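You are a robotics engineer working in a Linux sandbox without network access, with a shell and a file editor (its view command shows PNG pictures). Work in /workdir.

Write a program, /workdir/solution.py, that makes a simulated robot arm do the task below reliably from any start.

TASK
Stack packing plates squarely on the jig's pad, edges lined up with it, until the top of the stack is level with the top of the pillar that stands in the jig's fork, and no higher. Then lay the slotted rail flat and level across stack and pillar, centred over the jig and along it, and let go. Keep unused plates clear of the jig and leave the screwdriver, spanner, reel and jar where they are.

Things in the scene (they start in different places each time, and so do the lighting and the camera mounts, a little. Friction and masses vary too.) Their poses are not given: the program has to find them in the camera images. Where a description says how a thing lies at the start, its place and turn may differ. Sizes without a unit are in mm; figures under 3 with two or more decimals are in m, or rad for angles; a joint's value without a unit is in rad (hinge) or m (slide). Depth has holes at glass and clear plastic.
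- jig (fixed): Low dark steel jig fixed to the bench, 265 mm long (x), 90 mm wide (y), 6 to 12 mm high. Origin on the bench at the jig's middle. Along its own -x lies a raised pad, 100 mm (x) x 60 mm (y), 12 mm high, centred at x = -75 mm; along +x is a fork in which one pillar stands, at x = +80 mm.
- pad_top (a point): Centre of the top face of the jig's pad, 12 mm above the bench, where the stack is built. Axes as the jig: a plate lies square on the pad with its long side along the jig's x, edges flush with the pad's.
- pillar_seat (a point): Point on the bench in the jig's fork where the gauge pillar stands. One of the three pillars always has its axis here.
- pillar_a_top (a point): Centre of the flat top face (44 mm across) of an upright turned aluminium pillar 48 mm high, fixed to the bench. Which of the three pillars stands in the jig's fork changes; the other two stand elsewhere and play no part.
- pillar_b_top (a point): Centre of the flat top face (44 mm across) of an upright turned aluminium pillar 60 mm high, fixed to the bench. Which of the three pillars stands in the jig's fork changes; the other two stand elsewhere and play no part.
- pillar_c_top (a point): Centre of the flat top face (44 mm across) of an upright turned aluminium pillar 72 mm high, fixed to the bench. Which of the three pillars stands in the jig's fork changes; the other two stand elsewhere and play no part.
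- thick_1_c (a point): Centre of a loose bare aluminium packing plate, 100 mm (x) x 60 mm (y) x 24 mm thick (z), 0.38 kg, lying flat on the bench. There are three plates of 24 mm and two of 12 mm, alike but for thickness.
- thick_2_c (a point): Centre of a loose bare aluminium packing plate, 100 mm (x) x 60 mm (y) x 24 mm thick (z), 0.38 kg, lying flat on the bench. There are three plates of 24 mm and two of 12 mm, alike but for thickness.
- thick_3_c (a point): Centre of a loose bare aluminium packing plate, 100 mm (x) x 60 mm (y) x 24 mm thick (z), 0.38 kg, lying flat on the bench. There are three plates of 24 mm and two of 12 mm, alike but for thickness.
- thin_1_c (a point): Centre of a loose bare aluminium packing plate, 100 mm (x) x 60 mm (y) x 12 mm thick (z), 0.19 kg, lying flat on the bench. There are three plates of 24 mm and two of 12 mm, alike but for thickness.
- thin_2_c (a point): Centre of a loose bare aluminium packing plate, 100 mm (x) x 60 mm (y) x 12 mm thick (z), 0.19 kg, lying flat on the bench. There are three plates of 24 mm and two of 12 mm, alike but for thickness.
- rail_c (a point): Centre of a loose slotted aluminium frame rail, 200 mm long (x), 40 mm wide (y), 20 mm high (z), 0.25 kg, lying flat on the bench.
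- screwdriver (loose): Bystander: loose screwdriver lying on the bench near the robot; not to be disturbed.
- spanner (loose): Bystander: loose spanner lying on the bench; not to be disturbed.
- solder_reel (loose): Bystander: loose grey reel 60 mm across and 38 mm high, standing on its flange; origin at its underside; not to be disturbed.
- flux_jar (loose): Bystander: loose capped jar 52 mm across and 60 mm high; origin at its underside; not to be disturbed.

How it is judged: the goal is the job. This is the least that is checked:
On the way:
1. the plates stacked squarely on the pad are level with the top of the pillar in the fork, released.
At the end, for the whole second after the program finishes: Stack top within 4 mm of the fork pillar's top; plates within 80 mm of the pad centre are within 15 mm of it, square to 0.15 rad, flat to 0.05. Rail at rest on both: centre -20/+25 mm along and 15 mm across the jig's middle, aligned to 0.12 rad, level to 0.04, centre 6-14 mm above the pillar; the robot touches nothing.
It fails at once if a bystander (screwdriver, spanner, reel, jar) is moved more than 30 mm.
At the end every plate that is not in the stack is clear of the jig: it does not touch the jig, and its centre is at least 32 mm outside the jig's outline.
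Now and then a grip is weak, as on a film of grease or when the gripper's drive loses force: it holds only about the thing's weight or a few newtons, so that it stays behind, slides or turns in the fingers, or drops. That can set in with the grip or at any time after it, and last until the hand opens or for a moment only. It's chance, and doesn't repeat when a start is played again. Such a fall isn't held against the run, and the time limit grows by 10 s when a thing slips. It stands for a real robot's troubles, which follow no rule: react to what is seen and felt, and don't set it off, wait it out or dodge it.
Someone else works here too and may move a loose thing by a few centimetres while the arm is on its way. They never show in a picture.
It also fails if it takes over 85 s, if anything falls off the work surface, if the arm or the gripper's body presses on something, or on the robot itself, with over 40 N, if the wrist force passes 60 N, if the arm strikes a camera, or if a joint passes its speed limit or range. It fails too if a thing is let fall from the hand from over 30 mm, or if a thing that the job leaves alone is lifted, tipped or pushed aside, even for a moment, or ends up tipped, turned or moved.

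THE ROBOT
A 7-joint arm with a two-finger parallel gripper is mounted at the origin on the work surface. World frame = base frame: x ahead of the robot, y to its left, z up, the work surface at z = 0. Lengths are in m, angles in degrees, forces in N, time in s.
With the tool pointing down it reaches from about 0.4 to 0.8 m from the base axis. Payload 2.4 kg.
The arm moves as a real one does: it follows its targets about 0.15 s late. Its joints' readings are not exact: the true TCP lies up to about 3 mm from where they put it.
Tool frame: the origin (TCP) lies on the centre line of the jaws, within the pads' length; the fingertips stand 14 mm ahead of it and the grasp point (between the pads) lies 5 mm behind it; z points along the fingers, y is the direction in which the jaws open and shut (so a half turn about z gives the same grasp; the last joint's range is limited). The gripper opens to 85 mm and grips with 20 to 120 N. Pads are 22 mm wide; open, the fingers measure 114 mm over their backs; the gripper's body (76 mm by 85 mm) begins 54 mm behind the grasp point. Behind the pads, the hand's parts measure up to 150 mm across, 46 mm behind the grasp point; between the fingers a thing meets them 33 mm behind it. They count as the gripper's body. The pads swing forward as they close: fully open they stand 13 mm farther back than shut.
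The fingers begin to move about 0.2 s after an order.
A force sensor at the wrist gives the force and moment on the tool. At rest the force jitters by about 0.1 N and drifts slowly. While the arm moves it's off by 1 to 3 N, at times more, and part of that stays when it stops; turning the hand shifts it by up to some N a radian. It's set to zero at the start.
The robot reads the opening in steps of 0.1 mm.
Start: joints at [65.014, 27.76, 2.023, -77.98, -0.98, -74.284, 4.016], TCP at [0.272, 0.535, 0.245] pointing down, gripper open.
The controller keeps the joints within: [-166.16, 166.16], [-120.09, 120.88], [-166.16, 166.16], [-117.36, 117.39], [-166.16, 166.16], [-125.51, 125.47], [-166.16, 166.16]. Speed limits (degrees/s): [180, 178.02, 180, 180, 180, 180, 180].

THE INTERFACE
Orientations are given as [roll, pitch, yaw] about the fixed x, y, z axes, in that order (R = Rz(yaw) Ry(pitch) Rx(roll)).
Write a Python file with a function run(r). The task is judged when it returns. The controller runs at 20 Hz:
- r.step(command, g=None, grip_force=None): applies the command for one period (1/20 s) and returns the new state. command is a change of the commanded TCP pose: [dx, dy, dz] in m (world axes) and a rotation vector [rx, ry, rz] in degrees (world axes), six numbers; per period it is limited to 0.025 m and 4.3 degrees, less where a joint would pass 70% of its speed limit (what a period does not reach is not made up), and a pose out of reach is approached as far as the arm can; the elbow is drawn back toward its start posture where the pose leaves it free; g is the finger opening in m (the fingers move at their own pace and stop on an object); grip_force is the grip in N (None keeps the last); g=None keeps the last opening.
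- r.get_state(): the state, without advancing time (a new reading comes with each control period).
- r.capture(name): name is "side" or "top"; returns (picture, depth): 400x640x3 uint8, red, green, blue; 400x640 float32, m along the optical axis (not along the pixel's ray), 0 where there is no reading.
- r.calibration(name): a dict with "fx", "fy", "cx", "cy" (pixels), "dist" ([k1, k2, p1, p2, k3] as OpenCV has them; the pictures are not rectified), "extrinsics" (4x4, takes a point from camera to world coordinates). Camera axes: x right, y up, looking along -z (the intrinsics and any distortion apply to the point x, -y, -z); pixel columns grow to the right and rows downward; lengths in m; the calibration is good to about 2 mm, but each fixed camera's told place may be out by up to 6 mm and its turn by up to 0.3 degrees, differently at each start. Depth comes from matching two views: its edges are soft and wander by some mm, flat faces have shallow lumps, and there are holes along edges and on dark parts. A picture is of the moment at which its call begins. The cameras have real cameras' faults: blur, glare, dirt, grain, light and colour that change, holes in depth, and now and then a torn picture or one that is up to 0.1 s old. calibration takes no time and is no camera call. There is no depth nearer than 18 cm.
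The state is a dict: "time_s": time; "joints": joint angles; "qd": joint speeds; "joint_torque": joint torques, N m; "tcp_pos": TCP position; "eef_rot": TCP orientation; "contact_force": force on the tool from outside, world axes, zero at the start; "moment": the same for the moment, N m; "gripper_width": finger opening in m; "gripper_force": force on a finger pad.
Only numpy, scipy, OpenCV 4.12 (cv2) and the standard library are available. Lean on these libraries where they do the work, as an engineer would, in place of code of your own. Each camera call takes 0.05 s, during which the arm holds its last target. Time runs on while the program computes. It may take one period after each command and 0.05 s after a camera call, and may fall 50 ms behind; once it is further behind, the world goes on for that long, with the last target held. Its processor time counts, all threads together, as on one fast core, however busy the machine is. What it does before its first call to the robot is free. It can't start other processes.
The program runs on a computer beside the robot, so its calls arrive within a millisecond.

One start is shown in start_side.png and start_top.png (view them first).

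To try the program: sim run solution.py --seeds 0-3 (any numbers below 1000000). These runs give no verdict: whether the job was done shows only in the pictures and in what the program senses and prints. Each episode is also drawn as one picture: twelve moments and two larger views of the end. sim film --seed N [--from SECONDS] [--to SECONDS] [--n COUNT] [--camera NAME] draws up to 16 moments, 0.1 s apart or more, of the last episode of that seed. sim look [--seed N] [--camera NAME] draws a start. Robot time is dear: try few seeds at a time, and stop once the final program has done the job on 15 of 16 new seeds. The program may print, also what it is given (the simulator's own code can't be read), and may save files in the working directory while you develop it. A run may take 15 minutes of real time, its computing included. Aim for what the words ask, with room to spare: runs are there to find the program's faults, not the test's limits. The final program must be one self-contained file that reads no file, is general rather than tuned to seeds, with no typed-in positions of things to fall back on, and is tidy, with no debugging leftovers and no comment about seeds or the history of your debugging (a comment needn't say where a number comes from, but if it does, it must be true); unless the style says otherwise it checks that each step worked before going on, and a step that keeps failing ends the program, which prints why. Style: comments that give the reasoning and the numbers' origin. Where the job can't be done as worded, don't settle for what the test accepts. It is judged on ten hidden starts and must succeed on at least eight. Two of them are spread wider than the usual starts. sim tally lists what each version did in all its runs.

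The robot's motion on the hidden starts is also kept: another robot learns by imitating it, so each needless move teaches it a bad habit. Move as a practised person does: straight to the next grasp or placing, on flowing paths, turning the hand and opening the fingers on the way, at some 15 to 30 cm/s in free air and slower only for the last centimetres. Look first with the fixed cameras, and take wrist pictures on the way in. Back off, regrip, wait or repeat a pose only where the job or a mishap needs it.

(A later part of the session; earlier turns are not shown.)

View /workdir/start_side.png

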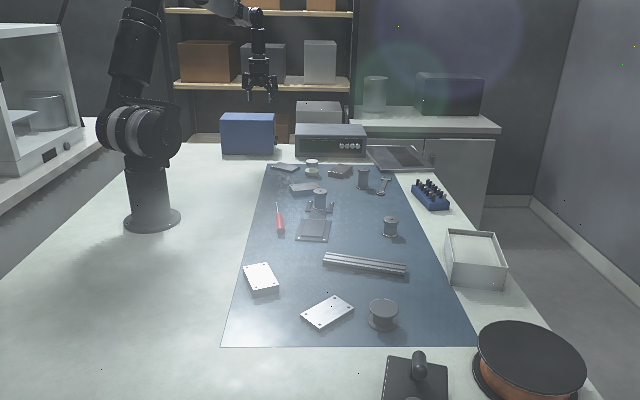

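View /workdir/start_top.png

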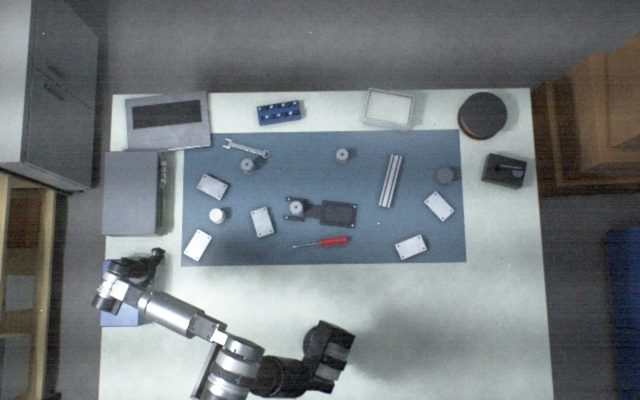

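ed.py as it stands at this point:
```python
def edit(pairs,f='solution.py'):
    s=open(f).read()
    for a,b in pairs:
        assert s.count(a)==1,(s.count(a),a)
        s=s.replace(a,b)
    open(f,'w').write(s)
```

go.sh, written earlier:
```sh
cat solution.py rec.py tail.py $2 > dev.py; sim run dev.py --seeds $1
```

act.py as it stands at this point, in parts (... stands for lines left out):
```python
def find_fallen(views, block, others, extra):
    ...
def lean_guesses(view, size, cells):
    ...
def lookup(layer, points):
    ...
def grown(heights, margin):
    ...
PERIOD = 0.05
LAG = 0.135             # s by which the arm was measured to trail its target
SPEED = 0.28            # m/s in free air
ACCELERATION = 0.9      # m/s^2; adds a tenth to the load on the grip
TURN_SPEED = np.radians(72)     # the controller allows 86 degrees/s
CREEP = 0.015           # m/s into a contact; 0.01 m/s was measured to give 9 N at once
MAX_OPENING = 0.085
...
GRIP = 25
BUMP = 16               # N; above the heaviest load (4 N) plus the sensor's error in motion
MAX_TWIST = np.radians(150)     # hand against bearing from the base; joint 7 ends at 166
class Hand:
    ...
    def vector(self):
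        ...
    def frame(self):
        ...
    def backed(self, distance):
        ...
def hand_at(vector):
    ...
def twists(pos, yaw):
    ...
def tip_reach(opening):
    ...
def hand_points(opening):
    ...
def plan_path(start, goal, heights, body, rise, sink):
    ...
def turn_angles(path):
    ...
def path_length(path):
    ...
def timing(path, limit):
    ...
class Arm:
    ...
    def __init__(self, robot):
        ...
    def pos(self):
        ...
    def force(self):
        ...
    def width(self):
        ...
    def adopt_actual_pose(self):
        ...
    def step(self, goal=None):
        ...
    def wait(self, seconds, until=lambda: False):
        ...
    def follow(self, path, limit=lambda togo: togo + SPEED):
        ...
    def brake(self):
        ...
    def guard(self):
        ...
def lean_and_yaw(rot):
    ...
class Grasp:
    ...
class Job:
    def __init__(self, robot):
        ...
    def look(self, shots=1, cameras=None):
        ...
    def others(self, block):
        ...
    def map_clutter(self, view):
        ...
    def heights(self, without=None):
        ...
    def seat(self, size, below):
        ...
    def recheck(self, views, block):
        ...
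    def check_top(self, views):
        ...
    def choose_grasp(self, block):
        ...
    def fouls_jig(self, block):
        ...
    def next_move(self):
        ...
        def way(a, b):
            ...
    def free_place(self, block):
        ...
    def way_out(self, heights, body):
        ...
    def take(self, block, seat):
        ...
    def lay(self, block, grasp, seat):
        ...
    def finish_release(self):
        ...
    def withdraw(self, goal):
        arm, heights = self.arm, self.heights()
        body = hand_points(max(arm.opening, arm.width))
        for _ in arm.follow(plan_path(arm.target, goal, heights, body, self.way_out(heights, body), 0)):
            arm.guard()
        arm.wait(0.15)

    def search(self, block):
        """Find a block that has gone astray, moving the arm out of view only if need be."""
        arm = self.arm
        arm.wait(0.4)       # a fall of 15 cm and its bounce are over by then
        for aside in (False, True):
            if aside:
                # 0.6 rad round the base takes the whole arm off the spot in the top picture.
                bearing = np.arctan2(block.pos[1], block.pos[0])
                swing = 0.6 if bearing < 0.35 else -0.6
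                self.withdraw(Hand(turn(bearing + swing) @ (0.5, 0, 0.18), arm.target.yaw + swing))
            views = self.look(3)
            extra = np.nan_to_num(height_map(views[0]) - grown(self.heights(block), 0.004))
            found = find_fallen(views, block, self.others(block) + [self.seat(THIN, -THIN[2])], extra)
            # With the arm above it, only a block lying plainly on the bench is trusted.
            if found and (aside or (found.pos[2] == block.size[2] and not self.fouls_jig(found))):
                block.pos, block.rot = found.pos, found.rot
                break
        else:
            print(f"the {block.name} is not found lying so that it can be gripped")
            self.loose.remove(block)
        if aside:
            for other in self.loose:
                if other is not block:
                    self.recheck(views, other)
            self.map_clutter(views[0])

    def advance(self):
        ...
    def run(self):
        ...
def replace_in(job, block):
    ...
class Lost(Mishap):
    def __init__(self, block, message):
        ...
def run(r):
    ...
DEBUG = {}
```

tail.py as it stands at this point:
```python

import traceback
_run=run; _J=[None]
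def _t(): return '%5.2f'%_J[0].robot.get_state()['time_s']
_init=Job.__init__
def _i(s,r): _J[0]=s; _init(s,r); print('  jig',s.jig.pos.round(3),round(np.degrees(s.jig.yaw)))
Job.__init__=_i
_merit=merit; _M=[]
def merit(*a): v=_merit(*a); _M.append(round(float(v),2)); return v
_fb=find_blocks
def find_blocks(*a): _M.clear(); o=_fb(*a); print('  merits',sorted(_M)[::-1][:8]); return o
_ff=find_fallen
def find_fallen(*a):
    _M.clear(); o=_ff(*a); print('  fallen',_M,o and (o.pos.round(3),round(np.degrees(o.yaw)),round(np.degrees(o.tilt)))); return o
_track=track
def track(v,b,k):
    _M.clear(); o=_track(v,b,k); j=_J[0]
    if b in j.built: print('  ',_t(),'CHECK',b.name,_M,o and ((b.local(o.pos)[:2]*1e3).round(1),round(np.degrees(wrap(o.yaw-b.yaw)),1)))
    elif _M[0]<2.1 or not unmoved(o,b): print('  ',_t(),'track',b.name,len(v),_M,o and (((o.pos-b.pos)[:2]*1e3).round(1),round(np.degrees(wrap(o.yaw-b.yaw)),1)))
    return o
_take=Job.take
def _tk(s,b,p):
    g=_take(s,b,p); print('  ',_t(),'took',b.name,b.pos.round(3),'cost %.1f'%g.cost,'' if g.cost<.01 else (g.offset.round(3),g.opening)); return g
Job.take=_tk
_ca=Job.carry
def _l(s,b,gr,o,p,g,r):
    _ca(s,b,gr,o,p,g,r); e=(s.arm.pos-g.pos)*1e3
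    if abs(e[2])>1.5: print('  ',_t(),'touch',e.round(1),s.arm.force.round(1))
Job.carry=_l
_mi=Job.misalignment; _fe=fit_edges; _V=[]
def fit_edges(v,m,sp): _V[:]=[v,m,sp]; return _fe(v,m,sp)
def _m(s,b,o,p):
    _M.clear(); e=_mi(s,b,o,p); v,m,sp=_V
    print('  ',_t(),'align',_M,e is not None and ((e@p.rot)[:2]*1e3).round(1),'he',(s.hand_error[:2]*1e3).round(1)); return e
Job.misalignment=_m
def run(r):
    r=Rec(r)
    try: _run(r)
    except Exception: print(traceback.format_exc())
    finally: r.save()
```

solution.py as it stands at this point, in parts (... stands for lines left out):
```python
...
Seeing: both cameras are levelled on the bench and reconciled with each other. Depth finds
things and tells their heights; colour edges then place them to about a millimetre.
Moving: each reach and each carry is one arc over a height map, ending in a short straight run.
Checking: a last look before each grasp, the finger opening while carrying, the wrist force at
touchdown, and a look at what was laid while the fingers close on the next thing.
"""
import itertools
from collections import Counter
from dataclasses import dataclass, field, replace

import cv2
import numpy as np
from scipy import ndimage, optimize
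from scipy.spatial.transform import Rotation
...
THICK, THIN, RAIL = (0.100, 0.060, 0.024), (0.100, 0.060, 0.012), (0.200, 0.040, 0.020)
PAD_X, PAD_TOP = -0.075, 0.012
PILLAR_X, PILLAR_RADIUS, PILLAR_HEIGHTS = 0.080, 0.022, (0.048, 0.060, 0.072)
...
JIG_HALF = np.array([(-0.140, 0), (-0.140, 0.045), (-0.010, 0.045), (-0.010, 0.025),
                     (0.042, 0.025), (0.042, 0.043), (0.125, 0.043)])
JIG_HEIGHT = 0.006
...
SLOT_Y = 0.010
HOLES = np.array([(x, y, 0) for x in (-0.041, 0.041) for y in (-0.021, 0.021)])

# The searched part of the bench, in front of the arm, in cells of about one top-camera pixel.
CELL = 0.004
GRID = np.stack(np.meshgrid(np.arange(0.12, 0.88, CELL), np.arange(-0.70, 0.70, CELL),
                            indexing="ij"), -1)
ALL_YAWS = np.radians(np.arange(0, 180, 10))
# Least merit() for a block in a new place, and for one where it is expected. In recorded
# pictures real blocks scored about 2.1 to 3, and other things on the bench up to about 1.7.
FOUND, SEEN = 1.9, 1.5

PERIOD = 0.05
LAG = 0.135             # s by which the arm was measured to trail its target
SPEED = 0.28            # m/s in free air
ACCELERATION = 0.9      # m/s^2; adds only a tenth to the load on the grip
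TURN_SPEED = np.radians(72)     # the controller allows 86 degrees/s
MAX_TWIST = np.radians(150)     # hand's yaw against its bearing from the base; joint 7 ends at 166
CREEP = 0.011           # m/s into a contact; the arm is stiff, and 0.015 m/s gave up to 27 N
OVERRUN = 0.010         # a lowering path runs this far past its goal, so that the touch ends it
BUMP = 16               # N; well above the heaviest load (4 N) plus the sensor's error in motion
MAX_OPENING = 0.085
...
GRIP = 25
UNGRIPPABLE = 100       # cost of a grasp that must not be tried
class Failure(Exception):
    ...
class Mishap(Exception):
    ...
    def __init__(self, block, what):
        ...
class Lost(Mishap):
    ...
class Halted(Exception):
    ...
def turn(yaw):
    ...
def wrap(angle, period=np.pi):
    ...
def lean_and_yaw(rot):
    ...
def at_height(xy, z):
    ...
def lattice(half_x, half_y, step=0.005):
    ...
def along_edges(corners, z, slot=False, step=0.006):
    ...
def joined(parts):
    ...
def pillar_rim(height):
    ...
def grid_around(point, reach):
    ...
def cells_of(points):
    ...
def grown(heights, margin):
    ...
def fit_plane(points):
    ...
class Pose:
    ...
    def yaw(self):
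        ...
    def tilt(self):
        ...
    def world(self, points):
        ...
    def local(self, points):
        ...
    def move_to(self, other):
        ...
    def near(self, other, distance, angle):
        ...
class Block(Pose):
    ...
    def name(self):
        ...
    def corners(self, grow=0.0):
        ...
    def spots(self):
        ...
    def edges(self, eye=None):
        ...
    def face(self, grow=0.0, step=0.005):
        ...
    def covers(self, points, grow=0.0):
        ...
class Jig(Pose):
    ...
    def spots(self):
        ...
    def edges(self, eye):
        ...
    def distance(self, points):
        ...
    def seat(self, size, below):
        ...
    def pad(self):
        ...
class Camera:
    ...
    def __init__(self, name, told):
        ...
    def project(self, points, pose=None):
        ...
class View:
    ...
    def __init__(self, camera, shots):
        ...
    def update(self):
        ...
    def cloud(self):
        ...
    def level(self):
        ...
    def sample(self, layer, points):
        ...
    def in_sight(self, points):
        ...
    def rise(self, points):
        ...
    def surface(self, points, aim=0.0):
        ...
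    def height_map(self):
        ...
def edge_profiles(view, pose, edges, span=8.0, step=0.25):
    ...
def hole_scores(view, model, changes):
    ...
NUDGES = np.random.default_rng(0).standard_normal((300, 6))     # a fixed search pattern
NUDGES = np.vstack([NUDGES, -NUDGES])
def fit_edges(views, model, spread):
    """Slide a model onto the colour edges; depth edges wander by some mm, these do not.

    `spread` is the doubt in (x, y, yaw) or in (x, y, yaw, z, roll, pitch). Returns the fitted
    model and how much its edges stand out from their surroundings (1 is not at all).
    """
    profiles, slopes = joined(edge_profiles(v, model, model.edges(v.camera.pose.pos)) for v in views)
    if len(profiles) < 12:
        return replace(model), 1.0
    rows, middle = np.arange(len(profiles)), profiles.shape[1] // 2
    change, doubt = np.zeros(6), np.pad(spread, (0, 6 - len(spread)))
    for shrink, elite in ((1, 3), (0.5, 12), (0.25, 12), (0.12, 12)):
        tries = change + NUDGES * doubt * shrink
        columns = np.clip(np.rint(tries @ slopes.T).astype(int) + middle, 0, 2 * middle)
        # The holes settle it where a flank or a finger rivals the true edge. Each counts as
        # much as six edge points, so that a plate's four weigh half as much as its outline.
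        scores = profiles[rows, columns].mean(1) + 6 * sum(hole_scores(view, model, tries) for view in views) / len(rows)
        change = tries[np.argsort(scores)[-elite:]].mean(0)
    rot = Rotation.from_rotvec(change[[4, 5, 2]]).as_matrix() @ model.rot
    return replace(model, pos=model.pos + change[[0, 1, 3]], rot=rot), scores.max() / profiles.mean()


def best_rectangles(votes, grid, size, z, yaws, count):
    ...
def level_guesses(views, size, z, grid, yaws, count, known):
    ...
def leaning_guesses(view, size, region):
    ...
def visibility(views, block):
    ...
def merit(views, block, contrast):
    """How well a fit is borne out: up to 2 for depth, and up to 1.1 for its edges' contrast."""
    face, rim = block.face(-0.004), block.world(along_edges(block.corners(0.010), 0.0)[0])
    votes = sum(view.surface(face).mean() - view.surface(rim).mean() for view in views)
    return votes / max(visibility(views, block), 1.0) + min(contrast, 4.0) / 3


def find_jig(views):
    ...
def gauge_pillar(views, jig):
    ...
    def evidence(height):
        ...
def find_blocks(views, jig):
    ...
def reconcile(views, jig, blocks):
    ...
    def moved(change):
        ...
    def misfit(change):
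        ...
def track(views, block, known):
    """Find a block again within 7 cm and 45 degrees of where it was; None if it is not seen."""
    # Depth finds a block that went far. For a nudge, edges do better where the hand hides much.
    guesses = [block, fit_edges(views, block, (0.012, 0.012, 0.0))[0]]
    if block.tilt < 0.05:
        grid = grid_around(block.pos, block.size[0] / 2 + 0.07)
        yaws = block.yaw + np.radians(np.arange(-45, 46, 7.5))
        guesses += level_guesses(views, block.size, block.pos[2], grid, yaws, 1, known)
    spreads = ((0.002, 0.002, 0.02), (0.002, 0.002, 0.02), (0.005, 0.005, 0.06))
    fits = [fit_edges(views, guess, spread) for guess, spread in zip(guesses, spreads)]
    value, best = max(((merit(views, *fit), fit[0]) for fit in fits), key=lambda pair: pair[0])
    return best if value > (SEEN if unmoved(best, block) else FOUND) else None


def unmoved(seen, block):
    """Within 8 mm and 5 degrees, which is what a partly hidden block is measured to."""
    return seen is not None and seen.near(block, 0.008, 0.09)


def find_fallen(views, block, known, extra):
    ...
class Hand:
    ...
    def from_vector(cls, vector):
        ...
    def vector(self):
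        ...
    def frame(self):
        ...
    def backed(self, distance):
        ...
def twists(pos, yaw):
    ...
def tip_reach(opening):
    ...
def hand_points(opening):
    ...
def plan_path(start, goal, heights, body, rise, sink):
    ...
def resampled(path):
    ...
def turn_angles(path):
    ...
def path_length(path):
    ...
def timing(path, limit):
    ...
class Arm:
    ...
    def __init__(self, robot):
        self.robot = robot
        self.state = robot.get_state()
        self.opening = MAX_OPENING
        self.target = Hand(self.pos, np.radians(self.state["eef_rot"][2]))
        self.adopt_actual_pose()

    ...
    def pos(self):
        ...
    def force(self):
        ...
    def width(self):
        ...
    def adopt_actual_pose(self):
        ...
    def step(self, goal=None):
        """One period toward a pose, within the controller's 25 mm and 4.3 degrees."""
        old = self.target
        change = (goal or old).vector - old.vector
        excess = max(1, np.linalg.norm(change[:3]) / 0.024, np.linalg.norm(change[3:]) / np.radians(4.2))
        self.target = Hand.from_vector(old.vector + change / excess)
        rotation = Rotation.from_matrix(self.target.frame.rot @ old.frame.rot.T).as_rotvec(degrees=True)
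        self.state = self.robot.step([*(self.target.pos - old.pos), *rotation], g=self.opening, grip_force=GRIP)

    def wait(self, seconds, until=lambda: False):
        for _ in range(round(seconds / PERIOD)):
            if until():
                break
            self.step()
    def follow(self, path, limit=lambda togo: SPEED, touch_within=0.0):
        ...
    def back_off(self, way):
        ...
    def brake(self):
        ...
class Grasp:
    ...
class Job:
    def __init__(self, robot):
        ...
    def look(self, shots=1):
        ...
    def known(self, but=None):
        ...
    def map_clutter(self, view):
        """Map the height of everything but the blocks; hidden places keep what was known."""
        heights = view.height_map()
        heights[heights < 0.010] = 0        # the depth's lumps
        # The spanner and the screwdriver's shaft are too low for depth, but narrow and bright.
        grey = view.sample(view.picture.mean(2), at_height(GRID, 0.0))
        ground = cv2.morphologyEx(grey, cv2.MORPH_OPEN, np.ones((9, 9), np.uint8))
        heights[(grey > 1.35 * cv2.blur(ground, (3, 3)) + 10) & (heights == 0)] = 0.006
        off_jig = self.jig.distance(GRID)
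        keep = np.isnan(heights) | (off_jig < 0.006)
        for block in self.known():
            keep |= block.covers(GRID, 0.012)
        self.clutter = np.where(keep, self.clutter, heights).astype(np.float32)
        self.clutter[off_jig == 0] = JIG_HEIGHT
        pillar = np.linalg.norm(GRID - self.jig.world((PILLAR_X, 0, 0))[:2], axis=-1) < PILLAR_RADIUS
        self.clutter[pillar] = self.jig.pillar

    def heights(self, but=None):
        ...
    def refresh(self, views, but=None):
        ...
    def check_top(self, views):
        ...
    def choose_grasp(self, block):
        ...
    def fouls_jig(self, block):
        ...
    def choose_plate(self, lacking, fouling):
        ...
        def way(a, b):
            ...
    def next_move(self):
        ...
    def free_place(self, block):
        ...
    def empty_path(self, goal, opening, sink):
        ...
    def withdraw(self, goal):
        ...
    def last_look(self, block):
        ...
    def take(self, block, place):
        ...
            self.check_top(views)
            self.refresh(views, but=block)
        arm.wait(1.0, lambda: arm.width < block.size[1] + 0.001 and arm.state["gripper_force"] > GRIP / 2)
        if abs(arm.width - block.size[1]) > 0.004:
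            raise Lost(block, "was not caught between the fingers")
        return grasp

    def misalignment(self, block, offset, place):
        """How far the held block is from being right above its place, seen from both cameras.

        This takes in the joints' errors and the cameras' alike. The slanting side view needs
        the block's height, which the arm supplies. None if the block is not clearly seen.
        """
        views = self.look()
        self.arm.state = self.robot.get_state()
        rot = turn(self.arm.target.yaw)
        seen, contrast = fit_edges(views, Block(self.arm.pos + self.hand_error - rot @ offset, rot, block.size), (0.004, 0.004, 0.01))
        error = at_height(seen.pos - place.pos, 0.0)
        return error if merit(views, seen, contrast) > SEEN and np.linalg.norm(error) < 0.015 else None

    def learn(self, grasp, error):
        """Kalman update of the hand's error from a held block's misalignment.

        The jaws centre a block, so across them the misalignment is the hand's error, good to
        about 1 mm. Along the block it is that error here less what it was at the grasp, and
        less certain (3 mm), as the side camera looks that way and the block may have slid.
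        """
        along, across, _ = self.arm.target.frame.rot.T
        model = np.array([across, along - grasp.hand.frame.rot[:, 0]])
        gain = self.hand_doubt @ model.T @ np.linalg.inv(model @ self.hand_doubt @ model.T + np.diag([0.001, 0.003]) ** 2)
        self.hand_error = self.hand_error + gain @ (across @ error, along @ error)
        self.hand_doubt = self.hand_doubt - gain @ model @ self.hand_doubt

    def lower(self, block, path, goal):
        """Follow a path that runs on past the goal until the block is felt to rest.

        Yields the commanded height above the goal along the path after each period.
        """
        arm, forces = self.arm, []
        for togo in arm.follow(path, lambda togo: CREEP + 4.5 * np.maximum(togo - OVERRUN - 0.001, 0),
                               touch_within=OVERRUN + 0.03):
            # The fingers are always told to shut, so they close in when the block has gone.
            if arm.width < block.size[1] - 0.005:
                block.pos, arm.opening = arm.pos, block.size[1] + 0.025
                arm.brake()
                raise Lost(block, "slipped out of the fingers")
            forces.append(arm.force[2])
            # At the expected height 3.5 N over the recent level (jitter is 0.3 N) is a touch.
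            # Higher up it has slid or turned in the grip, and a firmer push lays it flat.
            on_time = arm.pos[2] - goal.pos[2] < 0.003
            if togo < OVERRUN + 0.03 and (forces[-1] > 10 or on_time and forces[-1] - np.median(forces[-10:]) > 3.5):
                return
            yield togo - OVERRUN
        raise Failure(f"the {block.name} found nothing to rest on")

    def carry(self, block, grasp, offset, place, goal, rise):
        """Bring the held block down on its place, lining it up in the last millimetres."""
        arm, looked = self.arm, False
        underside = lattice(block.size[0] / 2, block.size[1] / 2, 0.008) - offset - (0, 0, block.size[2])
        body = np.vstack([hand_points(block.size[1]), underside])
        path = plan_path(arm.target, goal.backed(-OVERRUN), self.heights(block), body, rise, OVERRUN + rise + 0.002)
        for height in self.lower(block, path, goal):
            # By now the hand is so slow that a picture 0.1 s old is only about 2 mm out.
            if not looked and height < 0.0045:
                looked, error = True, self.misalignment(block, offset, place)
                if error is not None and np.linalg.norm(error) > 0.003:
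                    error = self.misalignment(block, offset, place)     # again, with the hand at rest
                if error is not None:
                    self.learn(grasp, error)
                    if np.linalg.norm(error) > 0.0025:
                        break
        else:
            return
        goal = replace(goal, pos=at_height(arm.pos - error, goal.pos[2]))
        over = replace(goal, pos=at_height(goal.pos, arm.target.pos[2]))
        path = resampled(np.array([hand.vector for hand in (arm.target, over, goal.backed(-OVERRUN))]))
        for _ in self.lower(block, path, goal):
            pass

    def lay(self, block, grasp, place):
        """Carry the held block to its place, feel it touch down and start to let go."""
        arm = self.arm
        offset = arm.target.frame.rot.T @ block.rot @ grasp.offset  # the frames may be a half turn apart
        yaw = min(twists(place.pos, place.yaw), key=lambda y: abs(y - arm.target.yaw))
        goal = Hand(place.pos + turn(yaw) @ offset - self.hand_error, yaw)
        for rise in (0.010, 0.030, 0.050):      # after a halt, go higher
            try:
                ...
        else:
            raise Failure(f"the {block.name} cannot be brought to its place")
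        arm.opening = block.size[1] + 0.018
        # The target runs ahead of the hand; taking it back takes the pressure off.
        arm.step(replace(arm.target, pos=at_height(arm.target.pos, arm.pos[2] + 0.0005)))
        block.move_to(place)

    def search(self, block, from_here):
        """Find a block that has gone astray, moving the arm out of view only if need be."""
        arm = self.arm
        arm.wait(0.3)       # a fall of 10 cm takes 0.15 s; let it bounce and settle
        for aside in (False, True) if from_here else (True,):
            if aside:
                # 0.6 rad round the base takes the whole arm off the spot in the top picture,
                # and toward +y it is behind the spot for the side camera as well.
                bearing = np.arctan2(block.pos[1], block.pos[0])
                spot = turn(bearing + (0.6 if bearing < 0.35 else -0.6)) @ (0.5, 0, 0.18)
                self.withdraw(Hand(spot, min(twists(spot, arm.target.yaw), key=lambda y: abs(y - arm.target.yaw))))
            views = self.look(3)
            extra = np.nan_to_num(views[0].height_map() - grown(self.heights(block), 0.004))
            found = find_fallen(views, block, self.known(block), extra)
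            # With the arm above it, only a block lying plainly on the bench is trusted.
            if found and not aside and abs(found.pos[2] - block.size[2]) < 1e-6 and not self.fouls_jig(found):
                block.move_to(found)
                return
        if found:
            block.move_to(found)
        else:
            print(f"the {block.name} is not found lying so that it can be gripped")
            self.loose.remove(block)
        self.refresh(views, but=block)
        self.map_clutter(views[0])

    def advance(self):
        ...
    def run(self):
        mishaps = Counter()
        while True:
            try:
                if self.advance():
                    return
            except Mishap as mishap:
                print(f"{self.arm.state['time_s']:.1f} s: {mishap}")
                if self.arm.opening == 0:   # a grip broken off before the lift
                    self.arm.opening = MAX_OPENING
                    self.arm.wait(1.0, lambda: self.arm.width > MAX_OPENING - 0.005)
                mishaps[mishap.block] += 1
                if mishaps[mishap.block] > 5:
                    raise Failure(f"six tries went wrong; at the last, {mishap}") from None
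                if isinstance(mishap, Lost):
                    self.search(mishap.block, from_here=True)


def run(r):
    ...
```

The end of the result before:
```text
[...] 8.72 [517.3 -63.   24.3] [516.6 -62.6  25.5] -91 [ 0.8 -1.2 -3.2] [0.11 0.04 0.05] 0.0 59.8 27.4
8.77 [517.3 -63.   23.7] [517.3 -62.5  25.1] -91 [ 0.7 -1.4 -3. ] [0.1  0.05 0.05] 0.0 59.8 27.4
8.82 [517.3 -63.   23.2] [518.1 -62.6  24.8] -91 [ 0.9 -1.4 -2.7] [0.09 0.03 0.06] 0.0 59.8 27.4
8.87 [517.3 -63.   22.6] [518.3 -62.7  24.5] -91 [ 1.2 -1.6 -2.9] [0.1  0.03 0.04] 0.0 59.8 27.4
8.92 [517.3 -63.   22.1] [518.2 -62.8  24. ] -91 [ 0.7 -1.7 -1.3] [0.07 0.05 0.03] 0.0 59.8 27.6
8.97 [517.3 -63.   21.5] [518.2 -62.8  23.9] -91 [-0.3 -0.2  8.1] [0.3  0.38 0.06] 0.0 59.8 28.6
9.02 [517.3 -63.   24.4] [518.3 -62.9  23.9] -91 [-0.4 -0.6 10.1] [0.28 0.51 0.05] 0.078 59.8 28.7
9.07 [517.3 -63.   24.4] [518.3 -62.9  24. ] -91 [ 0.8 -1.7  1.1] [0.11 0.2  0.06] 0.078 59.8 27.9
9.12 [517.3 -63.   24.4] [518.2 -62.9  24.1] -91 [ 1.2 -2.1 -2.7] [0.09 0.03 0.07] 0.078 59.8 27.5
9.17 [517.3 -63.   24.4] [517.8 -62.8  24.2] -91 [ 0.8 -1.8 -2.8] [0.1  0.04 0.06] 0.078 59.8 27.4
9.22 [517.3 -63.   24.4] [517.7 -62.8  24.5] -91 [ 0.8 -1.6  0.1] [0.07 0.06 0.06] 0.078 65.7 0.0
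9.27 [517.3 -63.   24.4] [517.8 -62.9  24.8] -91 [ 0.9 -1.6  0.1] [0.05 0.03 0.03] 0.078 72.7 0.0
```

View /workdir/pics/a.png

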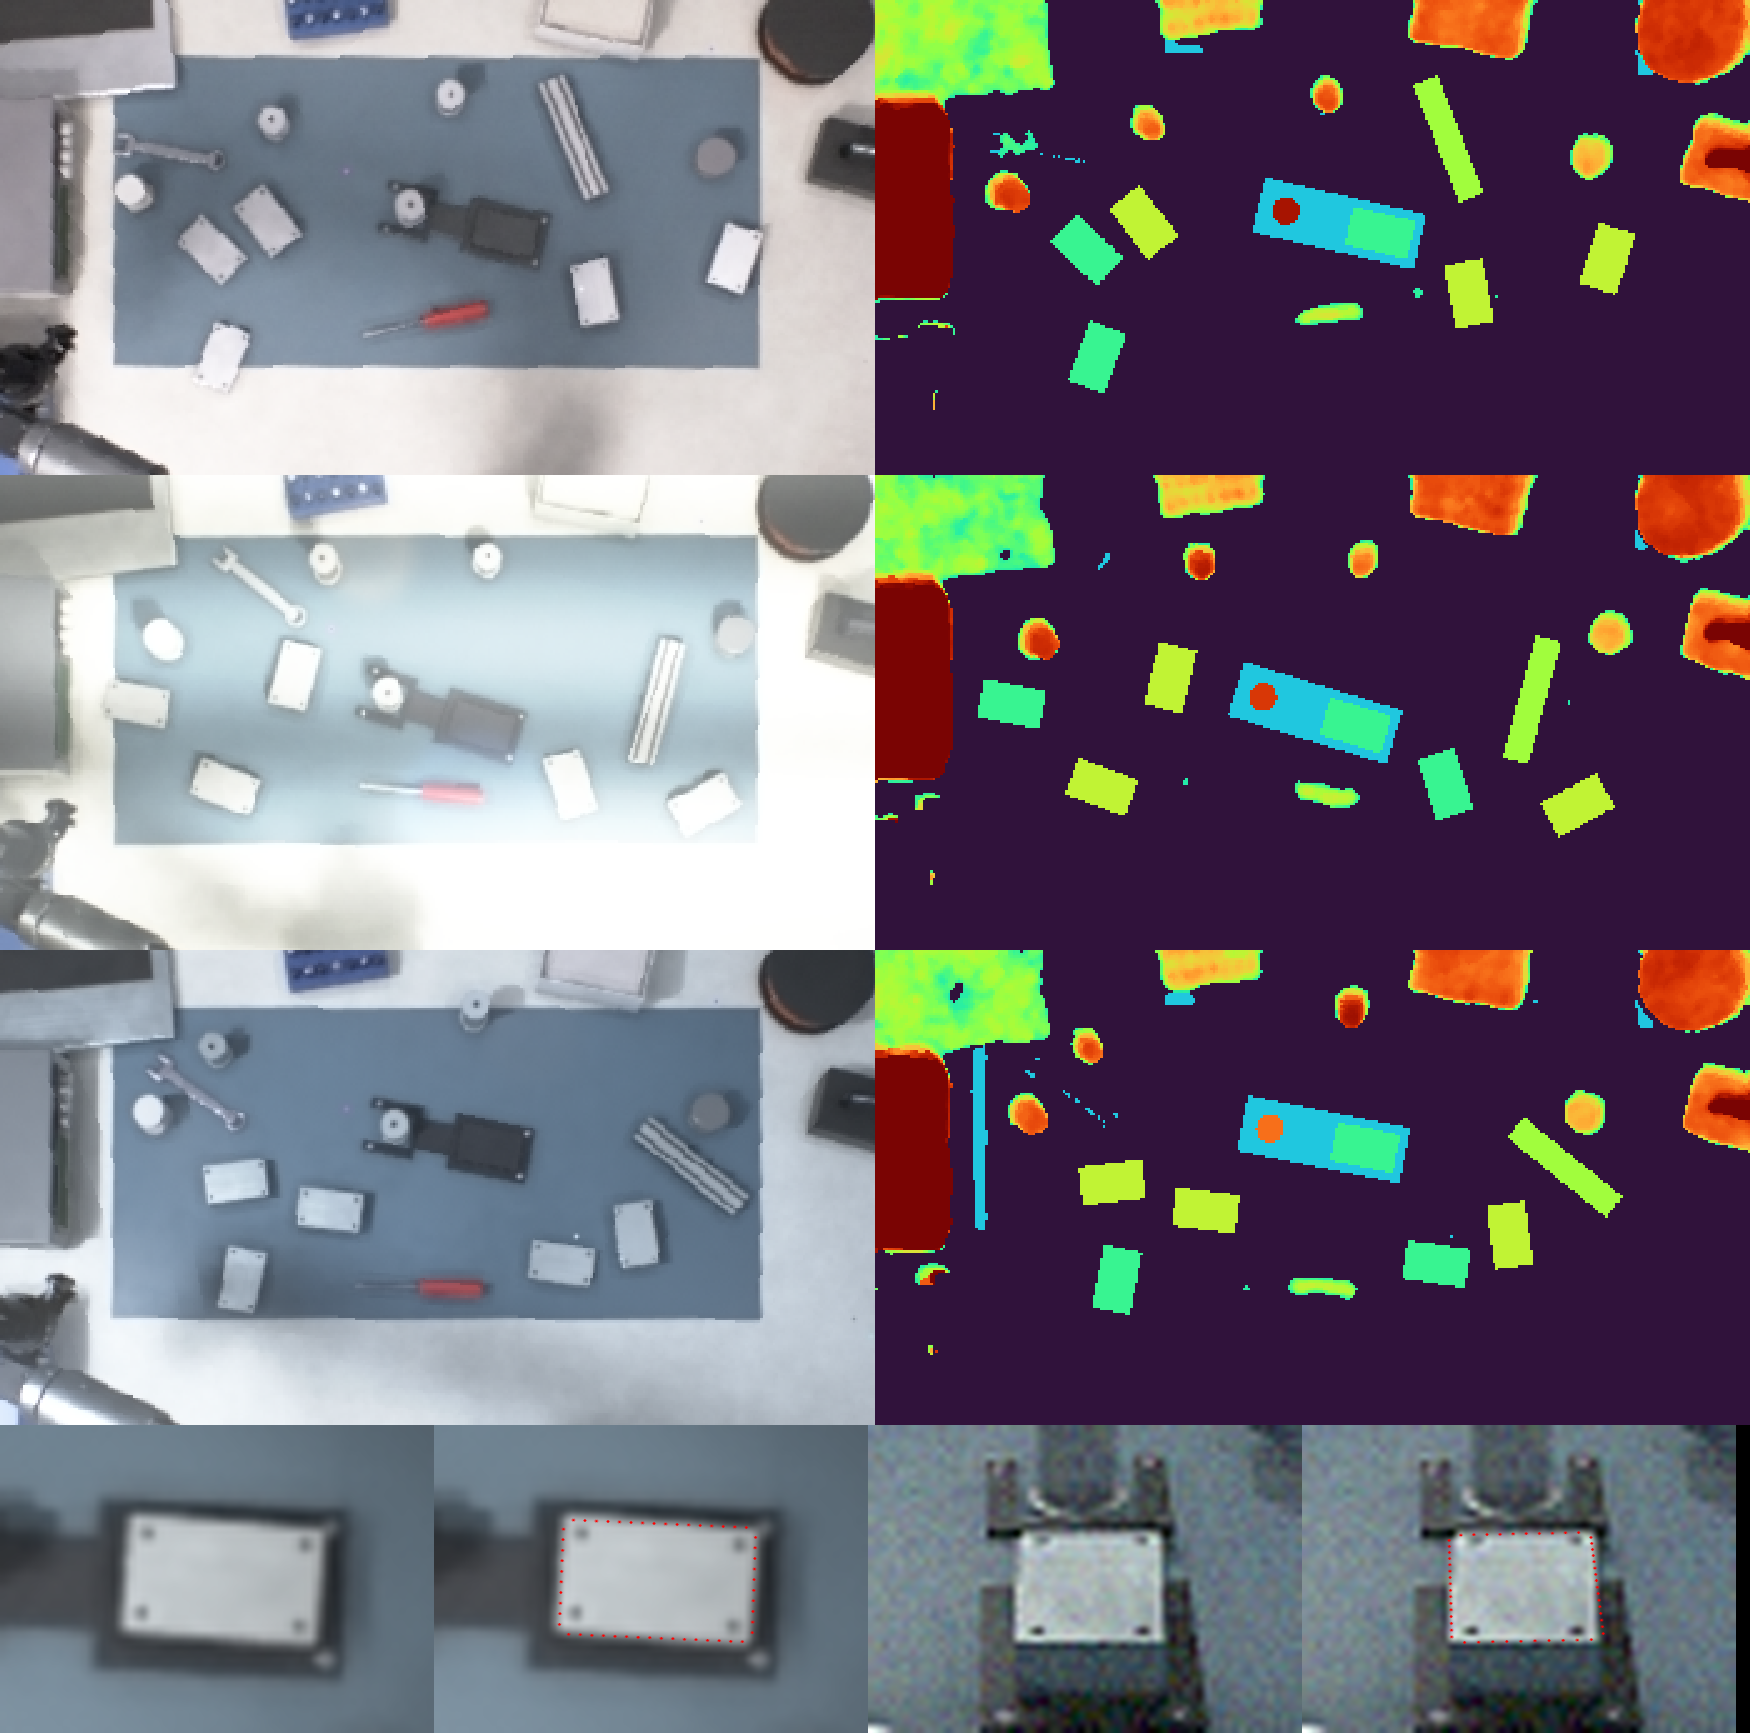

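```bash
cd /workdir; cat > e6.py <<'E'
from ed import edit
edit([
('''        heights[heights < 0.010] = 0        # the depth's lumps
        # The spanner and the screwdriver's shaft are too low for depth, but narrow and bright.
        grey = view.sample(view.picture.mean(2), at_height(GRID, 0.0))
        ground = cv2.morphologyEx(grey, cv2.MORPH_OPEN, np.ones((9, 9), np.uint8))
        heights[(grey > 1.35 * cv2.blur(ground, (3, 3)) + 10) & (heights == 0)] = 0.006
''','''        heights[heights < 0.014] = 0        # lumps in the top camera's depth can pass 10 mm
        # The spanner and the screwdriver's shaft are too low for depth, but they are narrow
        # and, in red, brighter than the blue mat. Their 4 mm height is a guess.
        red = view.sample(view.picture[..., 0], at_height(GRID, 0.0)).astype(np.uint8)
        bright = cv2.medianBlur(red, 3) > 1.12 * cv2.medianBlur(red, 15) + 5
        heights[bright & (heights == 0)] = 0.004
'''),
('''# Least merit() for a block in a new place, and for one where it is expected. In recorded
# pictures real blocks scored about 2.1 to 3, and other things on the bench up to about 1.7.
FOUND, SEEN = 1.9, 1.5''','''# Least merit() for a block found anywhere, near its old place, and in its old place. In clear
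# pictures real blocks scored from 2.1 up, and other things on the bench up to about 1.7.
FOUND, NEARBY, SEEN = 1.9, 1.7, 1.5'''),
("else FOUND) else None","else NEARBY) else None"),
("up to 1.1 for its edges' contrast","up to 1.3 for its edges and holes"),
("how much its edges stand out from their surroundings (1 is not at all)","how much its edges and holes stand out (about 1 is not at all)"),
("Within 8 mm and","Within 7 mm and"),("seen.near(block, 0.008,","seen.near(block, 0.007,"),
("from collections import Counter","from collections import Counter, deque"),
('''        self.opening = MAX_OPENING
        self.target''','''        self.opening = MAX_OPENING
        self.lifts = deque(maxlen=10)       # the upward force over the last half second
        self.target'''),
('''grip_force=GRIP)
''','''grip_force=GRIP)
        self.lifts.append(self.force[2])

    def pressed(self):
        """Whether the upward force has jumped by 3.5 N; in a slow move it varies by under 1 N."""
        return self.force[2] - np.median(self.lifts) > 3.5
'''),
])
s=open('solution.py').read()
a=s.index("    def misalignment"); b=s.index("    def learn")
s=s[:a]+'''    def misalignment(self, block, offset, place):
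        """(shift, turn) by which the held block is out of line with its place below.

        This takes in the joints' errors and the cameras' alike. The slanting side view needs
        the block's height, which the arm supplies. None if it is not clearly seen hanging free.
        """
        arm, views = self.arm, self.look()
        arm.state = self.robot.get_state()
        rot = turn(arm.target.yaw)
        expected = Block(arm.pos + self.hand_error - rot @ offset, rot, block.size)
        seen, contrast = fit_edges(views, expected, (0.004, 0.004, 0.02))
        shift = at_height(seen.pos - place.pos, 0.0)
        if arm.pressed() or merit(views, seen, contrast) < FOUND or np.linalg.norm(shift) > 0.015:
            return None
        return shift, wrap(seen.yaw - place.yaw)

'''+s[b:]
a=s.index("    def lower("); b=s.index("    def lay(")
s=s[:a]+'''    def lower(self, block, path, goal):
        """Follow a path that runs on past the goal until the block is felt to rest.

        Yields the way still to go to the goal after each period.
        """
        arm = self.arm
        for togo in arm.follow(path, lambda togo: CREEP + 4.5 * np.maximum(togo - OVERRUN - 0.001, 0),
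                               touch_within=OVERRUN + 0.03):
            # The fingers are always told to shut, so they close in when the block has gone.
            if arm.width < block.size[1] - 0.005:
                block.pos, arm.opening = arm.pos, block.size[1] + 0.025
                arm.brake()
                raise Lost(block, "slipped out of the fingers")
            # At the expected height a light touch will do. Higher up the block has slid or
            # turned in the grip, and a firmer push (10 N) lays it flat.
            at_goal = arm.pos[2] - goal.pos[2] < 0.003
            if togo < OVERRUN + 0.03 and (arm.force[2] > 10 or at_goal and arm.pressed()):
                return
            yield togo - OVERRUN
        raise Failure(f"the {block.name} found nothing to rest on")

    def carry(self, block, grasp, offset, place, goal, rise):
        """Bring the held block down on its place, lining it up in the last millimetres."""
        def worth_mending(error):
            # About twice the scatter of the measurement; less is not worth a move.
            return error is not None and (np.linalg.norm(error[0]) > 0.003 or abs(error[1]) > 0.03)

        arm, looked = self.arm, False
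        underside = lattice(block.size[0] / 2, block.size[1] / 2, 0.008) - offset - (0, 0, block.size[2])
        body = np.vstack([hand_points(block.size[1]), underside])
        path = plan_path(arm.target, goal.backed(-OVERRUN), self.heights(block), body, rise, OVERRUN + rise + 0.002)
        for togo in self.lower(block, path, goal):
            if not looked and togo < 0.0045:
                looked, error = True, self.misalignment(block, offset, place)
                if worth_mending(error):    # a stale picture of a sinking block misleads; now it rests
                    error = self.misalignment(block, offset, place)
                if error is not None:
                    self.learn(grasp, error[0])
                if worth_mending(error):
                    break
        else:
            return
        goal = Hand(at_height(arm.pos - error[0], goal.pos[2]), goal.yaw - error[1])
        over = replace(goal, pos=at_height(goal.pos, arm.target.pos[2]))
        path = resampled(np.array([hand.vector for hand in (arm.target, over, goal.backed(-OVERRUN))]))
        for _ in self.lower(block, path, goal):
            pass

'''+s[b:]
s=s.replace("    def search(self, block, from_here):","    def search(self, block):").replace("(False, True) if from_here else (True,)","(False, True)").replace(", from_here=True","")
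open('solution.py','w').write(s)
edit([("((e@p.rot)[:2]*1e3).round(1)","(((e[0]@p.rot)[:2]*1e3).round(1),round(np.degrees(e[1]),1))")],'tail.py')
E
python3 e6.py
cat > inj.py <<'E'

# dev only: drop the n-th carried block at some distance from its goal; misplace one belief
_rng=[None]; _cnt=Counter()
def _R(j):
    if _rng[0] is None: _rng[0]=np.random.default_rng(int(abs(j.jig.pos[0])*1e3)); _cnt['dropn']=_rng[0].integers(1,4); _cnt['mvn']=_rng[0].integers(1,4)
    return _rng[0]
_low=Job.lower
def _lower(s,b,p,g):
    R=_R(s); drop=False
    if len(p)>60: _cnt['c']+=1; drop=_cnt['c']==_cnt['dropn']; at=R.uniform(.03,.2)
    for t in _low(s,b,p,g):
        if drop and t<at:
            drop=False; print('   INJECT drop',b.name,round(t,3),s.arm.pos.round(3)); s.robot.hold=[b.size[1]+.006]*3
        yield t
Job.lower=_lower
_st=Rec.step
def _step(s,c,g=None,grip_force=None):
    if getattr(s,'hold',None): g=s.hold.pop()
    return _st(s,c,g,grip_force)
Rec.step=_step
_tk2=Job.take
def _tk3(s,b,p):
    R=_R(s); _cnt['t']+=1
    if _cnt['t']==_cnt['mvn']:
        a=R.uniform(0,6.3); d=R.uniform(.015,.04)*np.array([np.cos(a),np.sin(a),0]); b.pos=b.pos+d; print('   INJECT shift',d.round(3))
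    return _tk2(s,b,p)
Job.take=_tk3
E
sh go.sh 20-25 inj.py | grep -v -e drawn -e align -e merits
```

```text
seed 20: ran (23.13 s, 1.03 s of it while the program computed)
  peaks (forces smoothed over 0.04 s; joint_speed as a share of its limit): {'wrist_N': 39.97, 'joint_speed': 0.32}; upsets: ['thick_1 was moved 26 mm at 1.7 s']
  printed:
    pillar 72 mm; found: thin plate, thin plate, thick plate, rail, thick plate, thick plate
      jig [ 0.489 -0.095  0.   ] 74
       INJECT shift [0.037 0.004 0.   ]
        2.47 track thin plate 2 [0.24, 0.22, 1.98] (array([-37.6,  -1.7]), np.float64(0.7))
        2.77 track thin plate 2 [0.31, 0.2, 2.17] (array([-37.3,  -3.3]), np.float64(0.1))
    2.4 s: the thin plate has been moved
        3.87 took thin plate [0.411 0.33  0.012] cost 0.0 
        8.87 CHECK thin plate [2.48, 2.49, 2.45] (array([-0.6,  0.2]), np.float64(0.3))
        9.00 track thick plate 2 [0.91, 2.24, 2.25] (array([-21.5,  15.6]), np.float64(-0.5))
        9.15 took thick plate [ 0.413 -0.316  0.024] cost 0.0 
       13.05 track thick plate 2 [2.08, 2.05, 2.06] (array([-0.8, -0.3]), np.float64(0.1))
       13.65 CHECK thick plate [2.55, 2.52, 2.55] (array([0.6, 0.4]), np.float64(0.3))
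       13.90 took thick plate [0.476 0.186 0.024] cost 0.0 
       INJECT drop thick plate 0.025 [ 0.469 -0.137  0.095]
       16.05 touch [1.4 0.4 8.9] [-7.2  3.5 39.4]
       18.20 CHECK thick plate [2.76, 2.7, 2.71] (array([-2.1, -1.6]), np.float64(0.2))
       18.26 track thick plate 2 [1.97, 1.96, 1.98] (array([ 0.3, -0.2]), np.float64(0.2))
       18.46 took rail [ 0.628 -0.282  0.02 ] cost 0.0 
       21.66 CHECK rail [2.57, 2.57, 2.55] (array([ 1. , -0.1]), np.float64(0.0))
    done: the stack is level with the pillar and the rail lies across both
    key 231596
seed 21: ran (30.31 s, 1.31 s of it while the program computed)
  peaks (forces smoothed over 0.04 s; joint_speed as a share of its limit): {'wrist_N': 15.1, 'joint_speed': 0.43}
  printed:
    pillar 72 mm; found: thin plate, thick plate, thick plate, thick plate, thin plate, rail
      jig [ 0.538 -0.095  0.   ] 75
        3.23 took thick plate [0.464 0.406 0.024] cost 0.0 
       INJECT drop thick plate 0.192 [0.5   0.019 0.111]
    5.6 s: the thick plate slipped out of the fingers
      fallen [2.86, 1.04] (array([ 0.43 , -0.098,  0.024]), 65, 0)
       INJECT shift [ 0.009 -0.012  0.   ]
        7.92 track thick plate 2 [1.67, 2.19, 2.19] (array([-7.2, 10.1]), np.float64(-2.6))
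        8.22 track thick plate 2 [1.76, 2.2, 2.15] (array([-7.9,  9.6]), np.float64(-1.5))
    7.8 s: the thick plate has been moved
        8.47 track thick plate 2 [2.07, 2.07, 2.09] (array([-1.1,  2. ]), np.float64(1.1))
        9.32 took thick plate [0.602 0.166 0.024] cost 0.0 
       15.22 CHECK thick plate [2.71, 2.7, 2.7] (array([-3.1, -0.4]), np.float64(-0.0))
       15.47 took thin plate [ 0.402 -0.382  0.012] cost 0.0 
       19.07 CHECK thin plate [2.45, 2.44, 2.45] (array([-0. ,  0.2]), np.float64(0.1))
       19.33 took thick plate [ 0.43  -0.098  0.024] cost 1.1 (array([0.   , 0.   , 0.003]), 0.08499999999999999)
       22.93 CHECK thick plate [2.86, 2.83, 2.86] (array([-0.6, -0.3]), np.float64(0.1))
       23.19 took rail [ 0.655 -0.262  0.02 ] cost 0.0 
    23.7 s: the rail slipped out of the fingers
      fallen [2.61, 1.27, 1.31] (array([ 0.652, -0.262,  0.02 ]), 104, 0)
       25.52 CHECK thick plate [2.91, 2.88, 2.91] (array([-0.7, -0.2]), np.float64(0.1))
       25.79 took rail [ 0.652 -0.262  0.02 ] cost 0.0 
       28.89 CHECK rail [2.47, 2.47, 2.47] (array([ 0.8, -0.7]), np.float64(-0.0))
       28.95 track thin plate 2 [2.0, 1.98, 1.85] (array([-0.5,  0. ]), np.float64(-0.3))
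    done: the stack is level with the pillar and the rail lies across both
    key 231062
seed 22: ran (25.76 s, 1.56 s of it while the program computed)
  peaks (forces smoothed over 0.04 s; joint_speed as a share of its limit): {'wrist_N': 17.36, 'joint_speed': 0.52}
  printed:
    pillar 60 mm; found: thin plate, thick plate, thin plate, thick plate, thick plate, rail
      jig [ 0.443 -0.057  0.   ] 96
       INJECT shift [-0.03   0.011  0.   ]
        2.82 track thick plate 2 [0.56, 2.3, 2.39] (array([ 29.7, -12.4]), np.float64(0.5))
        3.12 track thick plate 2 [0.63, 2.27, 2.25] (array([ 29.3, -12.4]), np.float64(1.3))
    2.7 s: the thick plate has been moved
        4.37 took thick plate [0.407 0.167 0.024] cost 0.0 
       INJECT drop thick plate 0.167 [0.43  0.035 0.099]
    5.9 s: the thick plate slipped out of the fingers
      fallen [1.16, 1.47] None
      fallen [1.2, 0.94, 2.66] (array([ 0.425, -0.077,  0.035]), 55, 5)
       11.33 took thick plate [ 0.425 -0.077  0.035] cost 1.1 (array([ 0.   ,  0.   , -0.003]), 0.08499999999999999)
       12.93 touch [1.9 2.6 2.8] [0.1 0.3 1.7]
       15.88 CHECK thick plate [2.72, 2.72, 2.73] (array([3.2, 0.3]), np.float64(2.7))
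       16.17 took thick plate [ 0.347 -0.288  0.024] cost 0.0 
       20.52 CHECK thick plate [2.45, 2.48, 2.41] (array([-1.3,  1.2]), np.float64(0.0))
       20.76 took rail [ 0.577 -0.33   0.02 ] cost 0.0 
       24.21 CHECK rail [2.63, 2.64, 2.62] (array([-0.6,  0.5]), np.float64(-0.2))
    done: the stack is level with the pillar and the rail lies across both
    key 203724
seed 23: ran (25.81 s, 1.46 s of it while the program computed)
  peaks (forces smoothed over 0.04 s; joint_speed as a share of its limit): {'wrist_N': 12.22, 'joint_speed': 0.33}; upsets: ['thick_1 was moved 27 mm at 14.3 s']
  printed:
    pillar 60 mm; found: thin plate, thick plate, thick plate, thin plate, thick plate, rail
      jig [ 0.518 -0.074  0.   ] 76
       INJECT shift [ 0.023 -0.012  0.   ]
        3.06 track thick plate 2 [1.05, 2.44, 2.43] (array([-23.7,  12. ]), np.float64(0.2))
        3.36 track thick plate 2 [1.4, 2.27, 2.27] (array([-24.2,  12.6]), np.float64(1.0))
    3.0 s: the thick plate has been moved
        4.56 took thick plate [0.494 0.165 0.024] cost 0.0 
       INJECT drop thick plate 0.144 [0.499 0.001 0.101]
    6.2 s: the thick plate slipped out of the fingers
      fallen [1.44, 1.46] None
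      fallen [2.37, 1.2, 2.68] (array([ 0.444, -0.07 ,  0.027]), 60, 5)
        9.31 track thin plate 2 [2.03, 2.06, 2.03] (array([ 0.2, -0.2]), np.float64(-0.0))
       11.66 took thick plate [ 0.444 -0.07   0.027] cost 4.3 (array([ 0.03 ,  0.   , -0.012]), 0.076)
       15.46 track thick plate 2 [1.26, 3.13, 3.05] (array([21.2, 16.6]), np.float64(0.0))
       15.76 track thick plate 2 [1.41, 3.19, 3.2] (array([21.3, 16.6]), np.float64(0.0))
    15.4 s: the thick plate has been moved
       16.71 CHECK thick plate [2.76, 2.76, 2.77] (array([ 1.4, -0.2]), np.float64(-0.3))
       16.98 took thick plate [ 0.533 -0.436  0.024] cost 0.0 
       21.13 CHECK thick plate [2.62, 2.66, 2.6] (array([-0.9, -0.3]), np.float64(-0.2))
       21.38 took rail [ 0.579 -0.235  0.02 ] cost 0.0 
       24.38 CHECK rail [2.71, 2.71, 2.71] (array([0.9, 0.1]), np.float64(0.0))
    done: the stack is level with the pillar and the rail lies across both
    key 221968
seed 24: ran (26.63 s, 1.43 s of it while the program computed)
  peaks (forces smoothed over 0.04 s; joint_speed as a share of its limit): {'wrist_N': 43.91, 'joint_speed': 0.27}; upsets: ['thick_1 was moved 35 mm at 1.7 s']
  printed:
    pillar 48 mm; found: thin plate, thick plate, thick plate, thick plate, thin plate, rail
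      jig [0.578 0.058 0.   ] 82
        3.53 took thin plate [0.496 0.208 0.012] cost 0.0 
       INJECT shift [-0.01  -0.011  0.   ]
        8.73 track thick plate 2 [2.14, 3.21, 3.21] (array([10.1, 11.6]), np.float64(0.0))
        9.03 track thick plate 2 [2.24, 3.21, 3.2] (array([10. , 11.7]), np.float64(0.1))
    8.6 s: the thick plate has been moved
        9.88 CHECK thin plate [2.78, 2.79, 2.77] (array([ 1.4, -0.7]), np.float64(-0.1))
        9.88 track thick plate 2 [1.36, 2.38, 2.37] (array([-32. , -14.2]), np.float64(0.3))
       10.13 took thick plate [ 0.355 -0.419  0.024] cost 0.0 
       INJECT drop thick plate 0.112 [ 0.51  -0.135  0.079]
    12.2 s: the thick plate slipped out of the fingers
      fallen [1.06, 1.37, 0.98, 1.76] None
      fallen [1.02, 0.65, 2.75] (array([ 0.542, -0.044,  0.048]), 67, 0)
       17.85 took thick plate [ 0.542 -0.044  0.048] cost 0.0 (array([ 0.   ,  0.   , -0.012]), 0.08499999999999999)
       21.45 CHECK thick plate [2.86, 2.86, 2.84] (array([ 0.4, -0.6]), np.float64(0.4))
       21.69 took rail [ 0.661 -0.241  0.02 ] cost 0.0 
       25.19 CHECK rail [2.43, 2.41, 2.42] (array([-1.7,  0.2]), np.float64(-0.1))
    done: the stack is level with the pillar and the rail lies across both
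    key 221237
seed 25: ran (18.46 s, 0.86 s of it while the program computed)
  peaks (forces smoothed over 0.04 s; joint_speed as a share of its limit): {'wrist_N': 47.59, 'joint_speed': 0.3}
  printed:
    pillar 60 mm; found: thick plate, thick plate, thin plate, thin plate, thick plate, rail
      jig [0.486 0.026 0.   ] 106
        3.42 took thick plate [0.506 0.315 0.024] cost 0.0 
        8.22 CHECK thick plate [2.7, 2.74, 2.7] (array([-0.3, -0.4]), np.float64(0.0))
        8.50 took thick plate [ 0.365 -0.211  0.024] cost 0.0 
       INJECT drop thick plate 0.029 [ 0.481 -0.077  0.079]
       10.10 touch [ 1.5 -0.6  9.4] [-7.4  3.2 47.2]
       INJECT shift [ 0.004 -0.034  0.   ]
       11.95 track rail 2 [0.84, 2.37, 2.56] (array([-3.1, 32.8]), np.float64(0.2))
       12.25 track rail 2 [1.32, 2.23, 2.41] (array([-3.1, 32.8]), np.float64(0.3))
    11.8 s: the rail has been moved
       13.20 CHECK thick plate [2.49, 2.49, 2.5] (array([ 0.3, -0. ]), np.float64(0.2))
       13.43 took rail [ 0.653 -0.267  0.02 ] cost 0.0 
       17.03 CHECK rail [2.54, 2.54, 2.55] (array([-3.9,  1.3]), np.float64(-0.1))
    done: the stack is level with the pillar and the rail lies across both
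    key 206777
6 run
```

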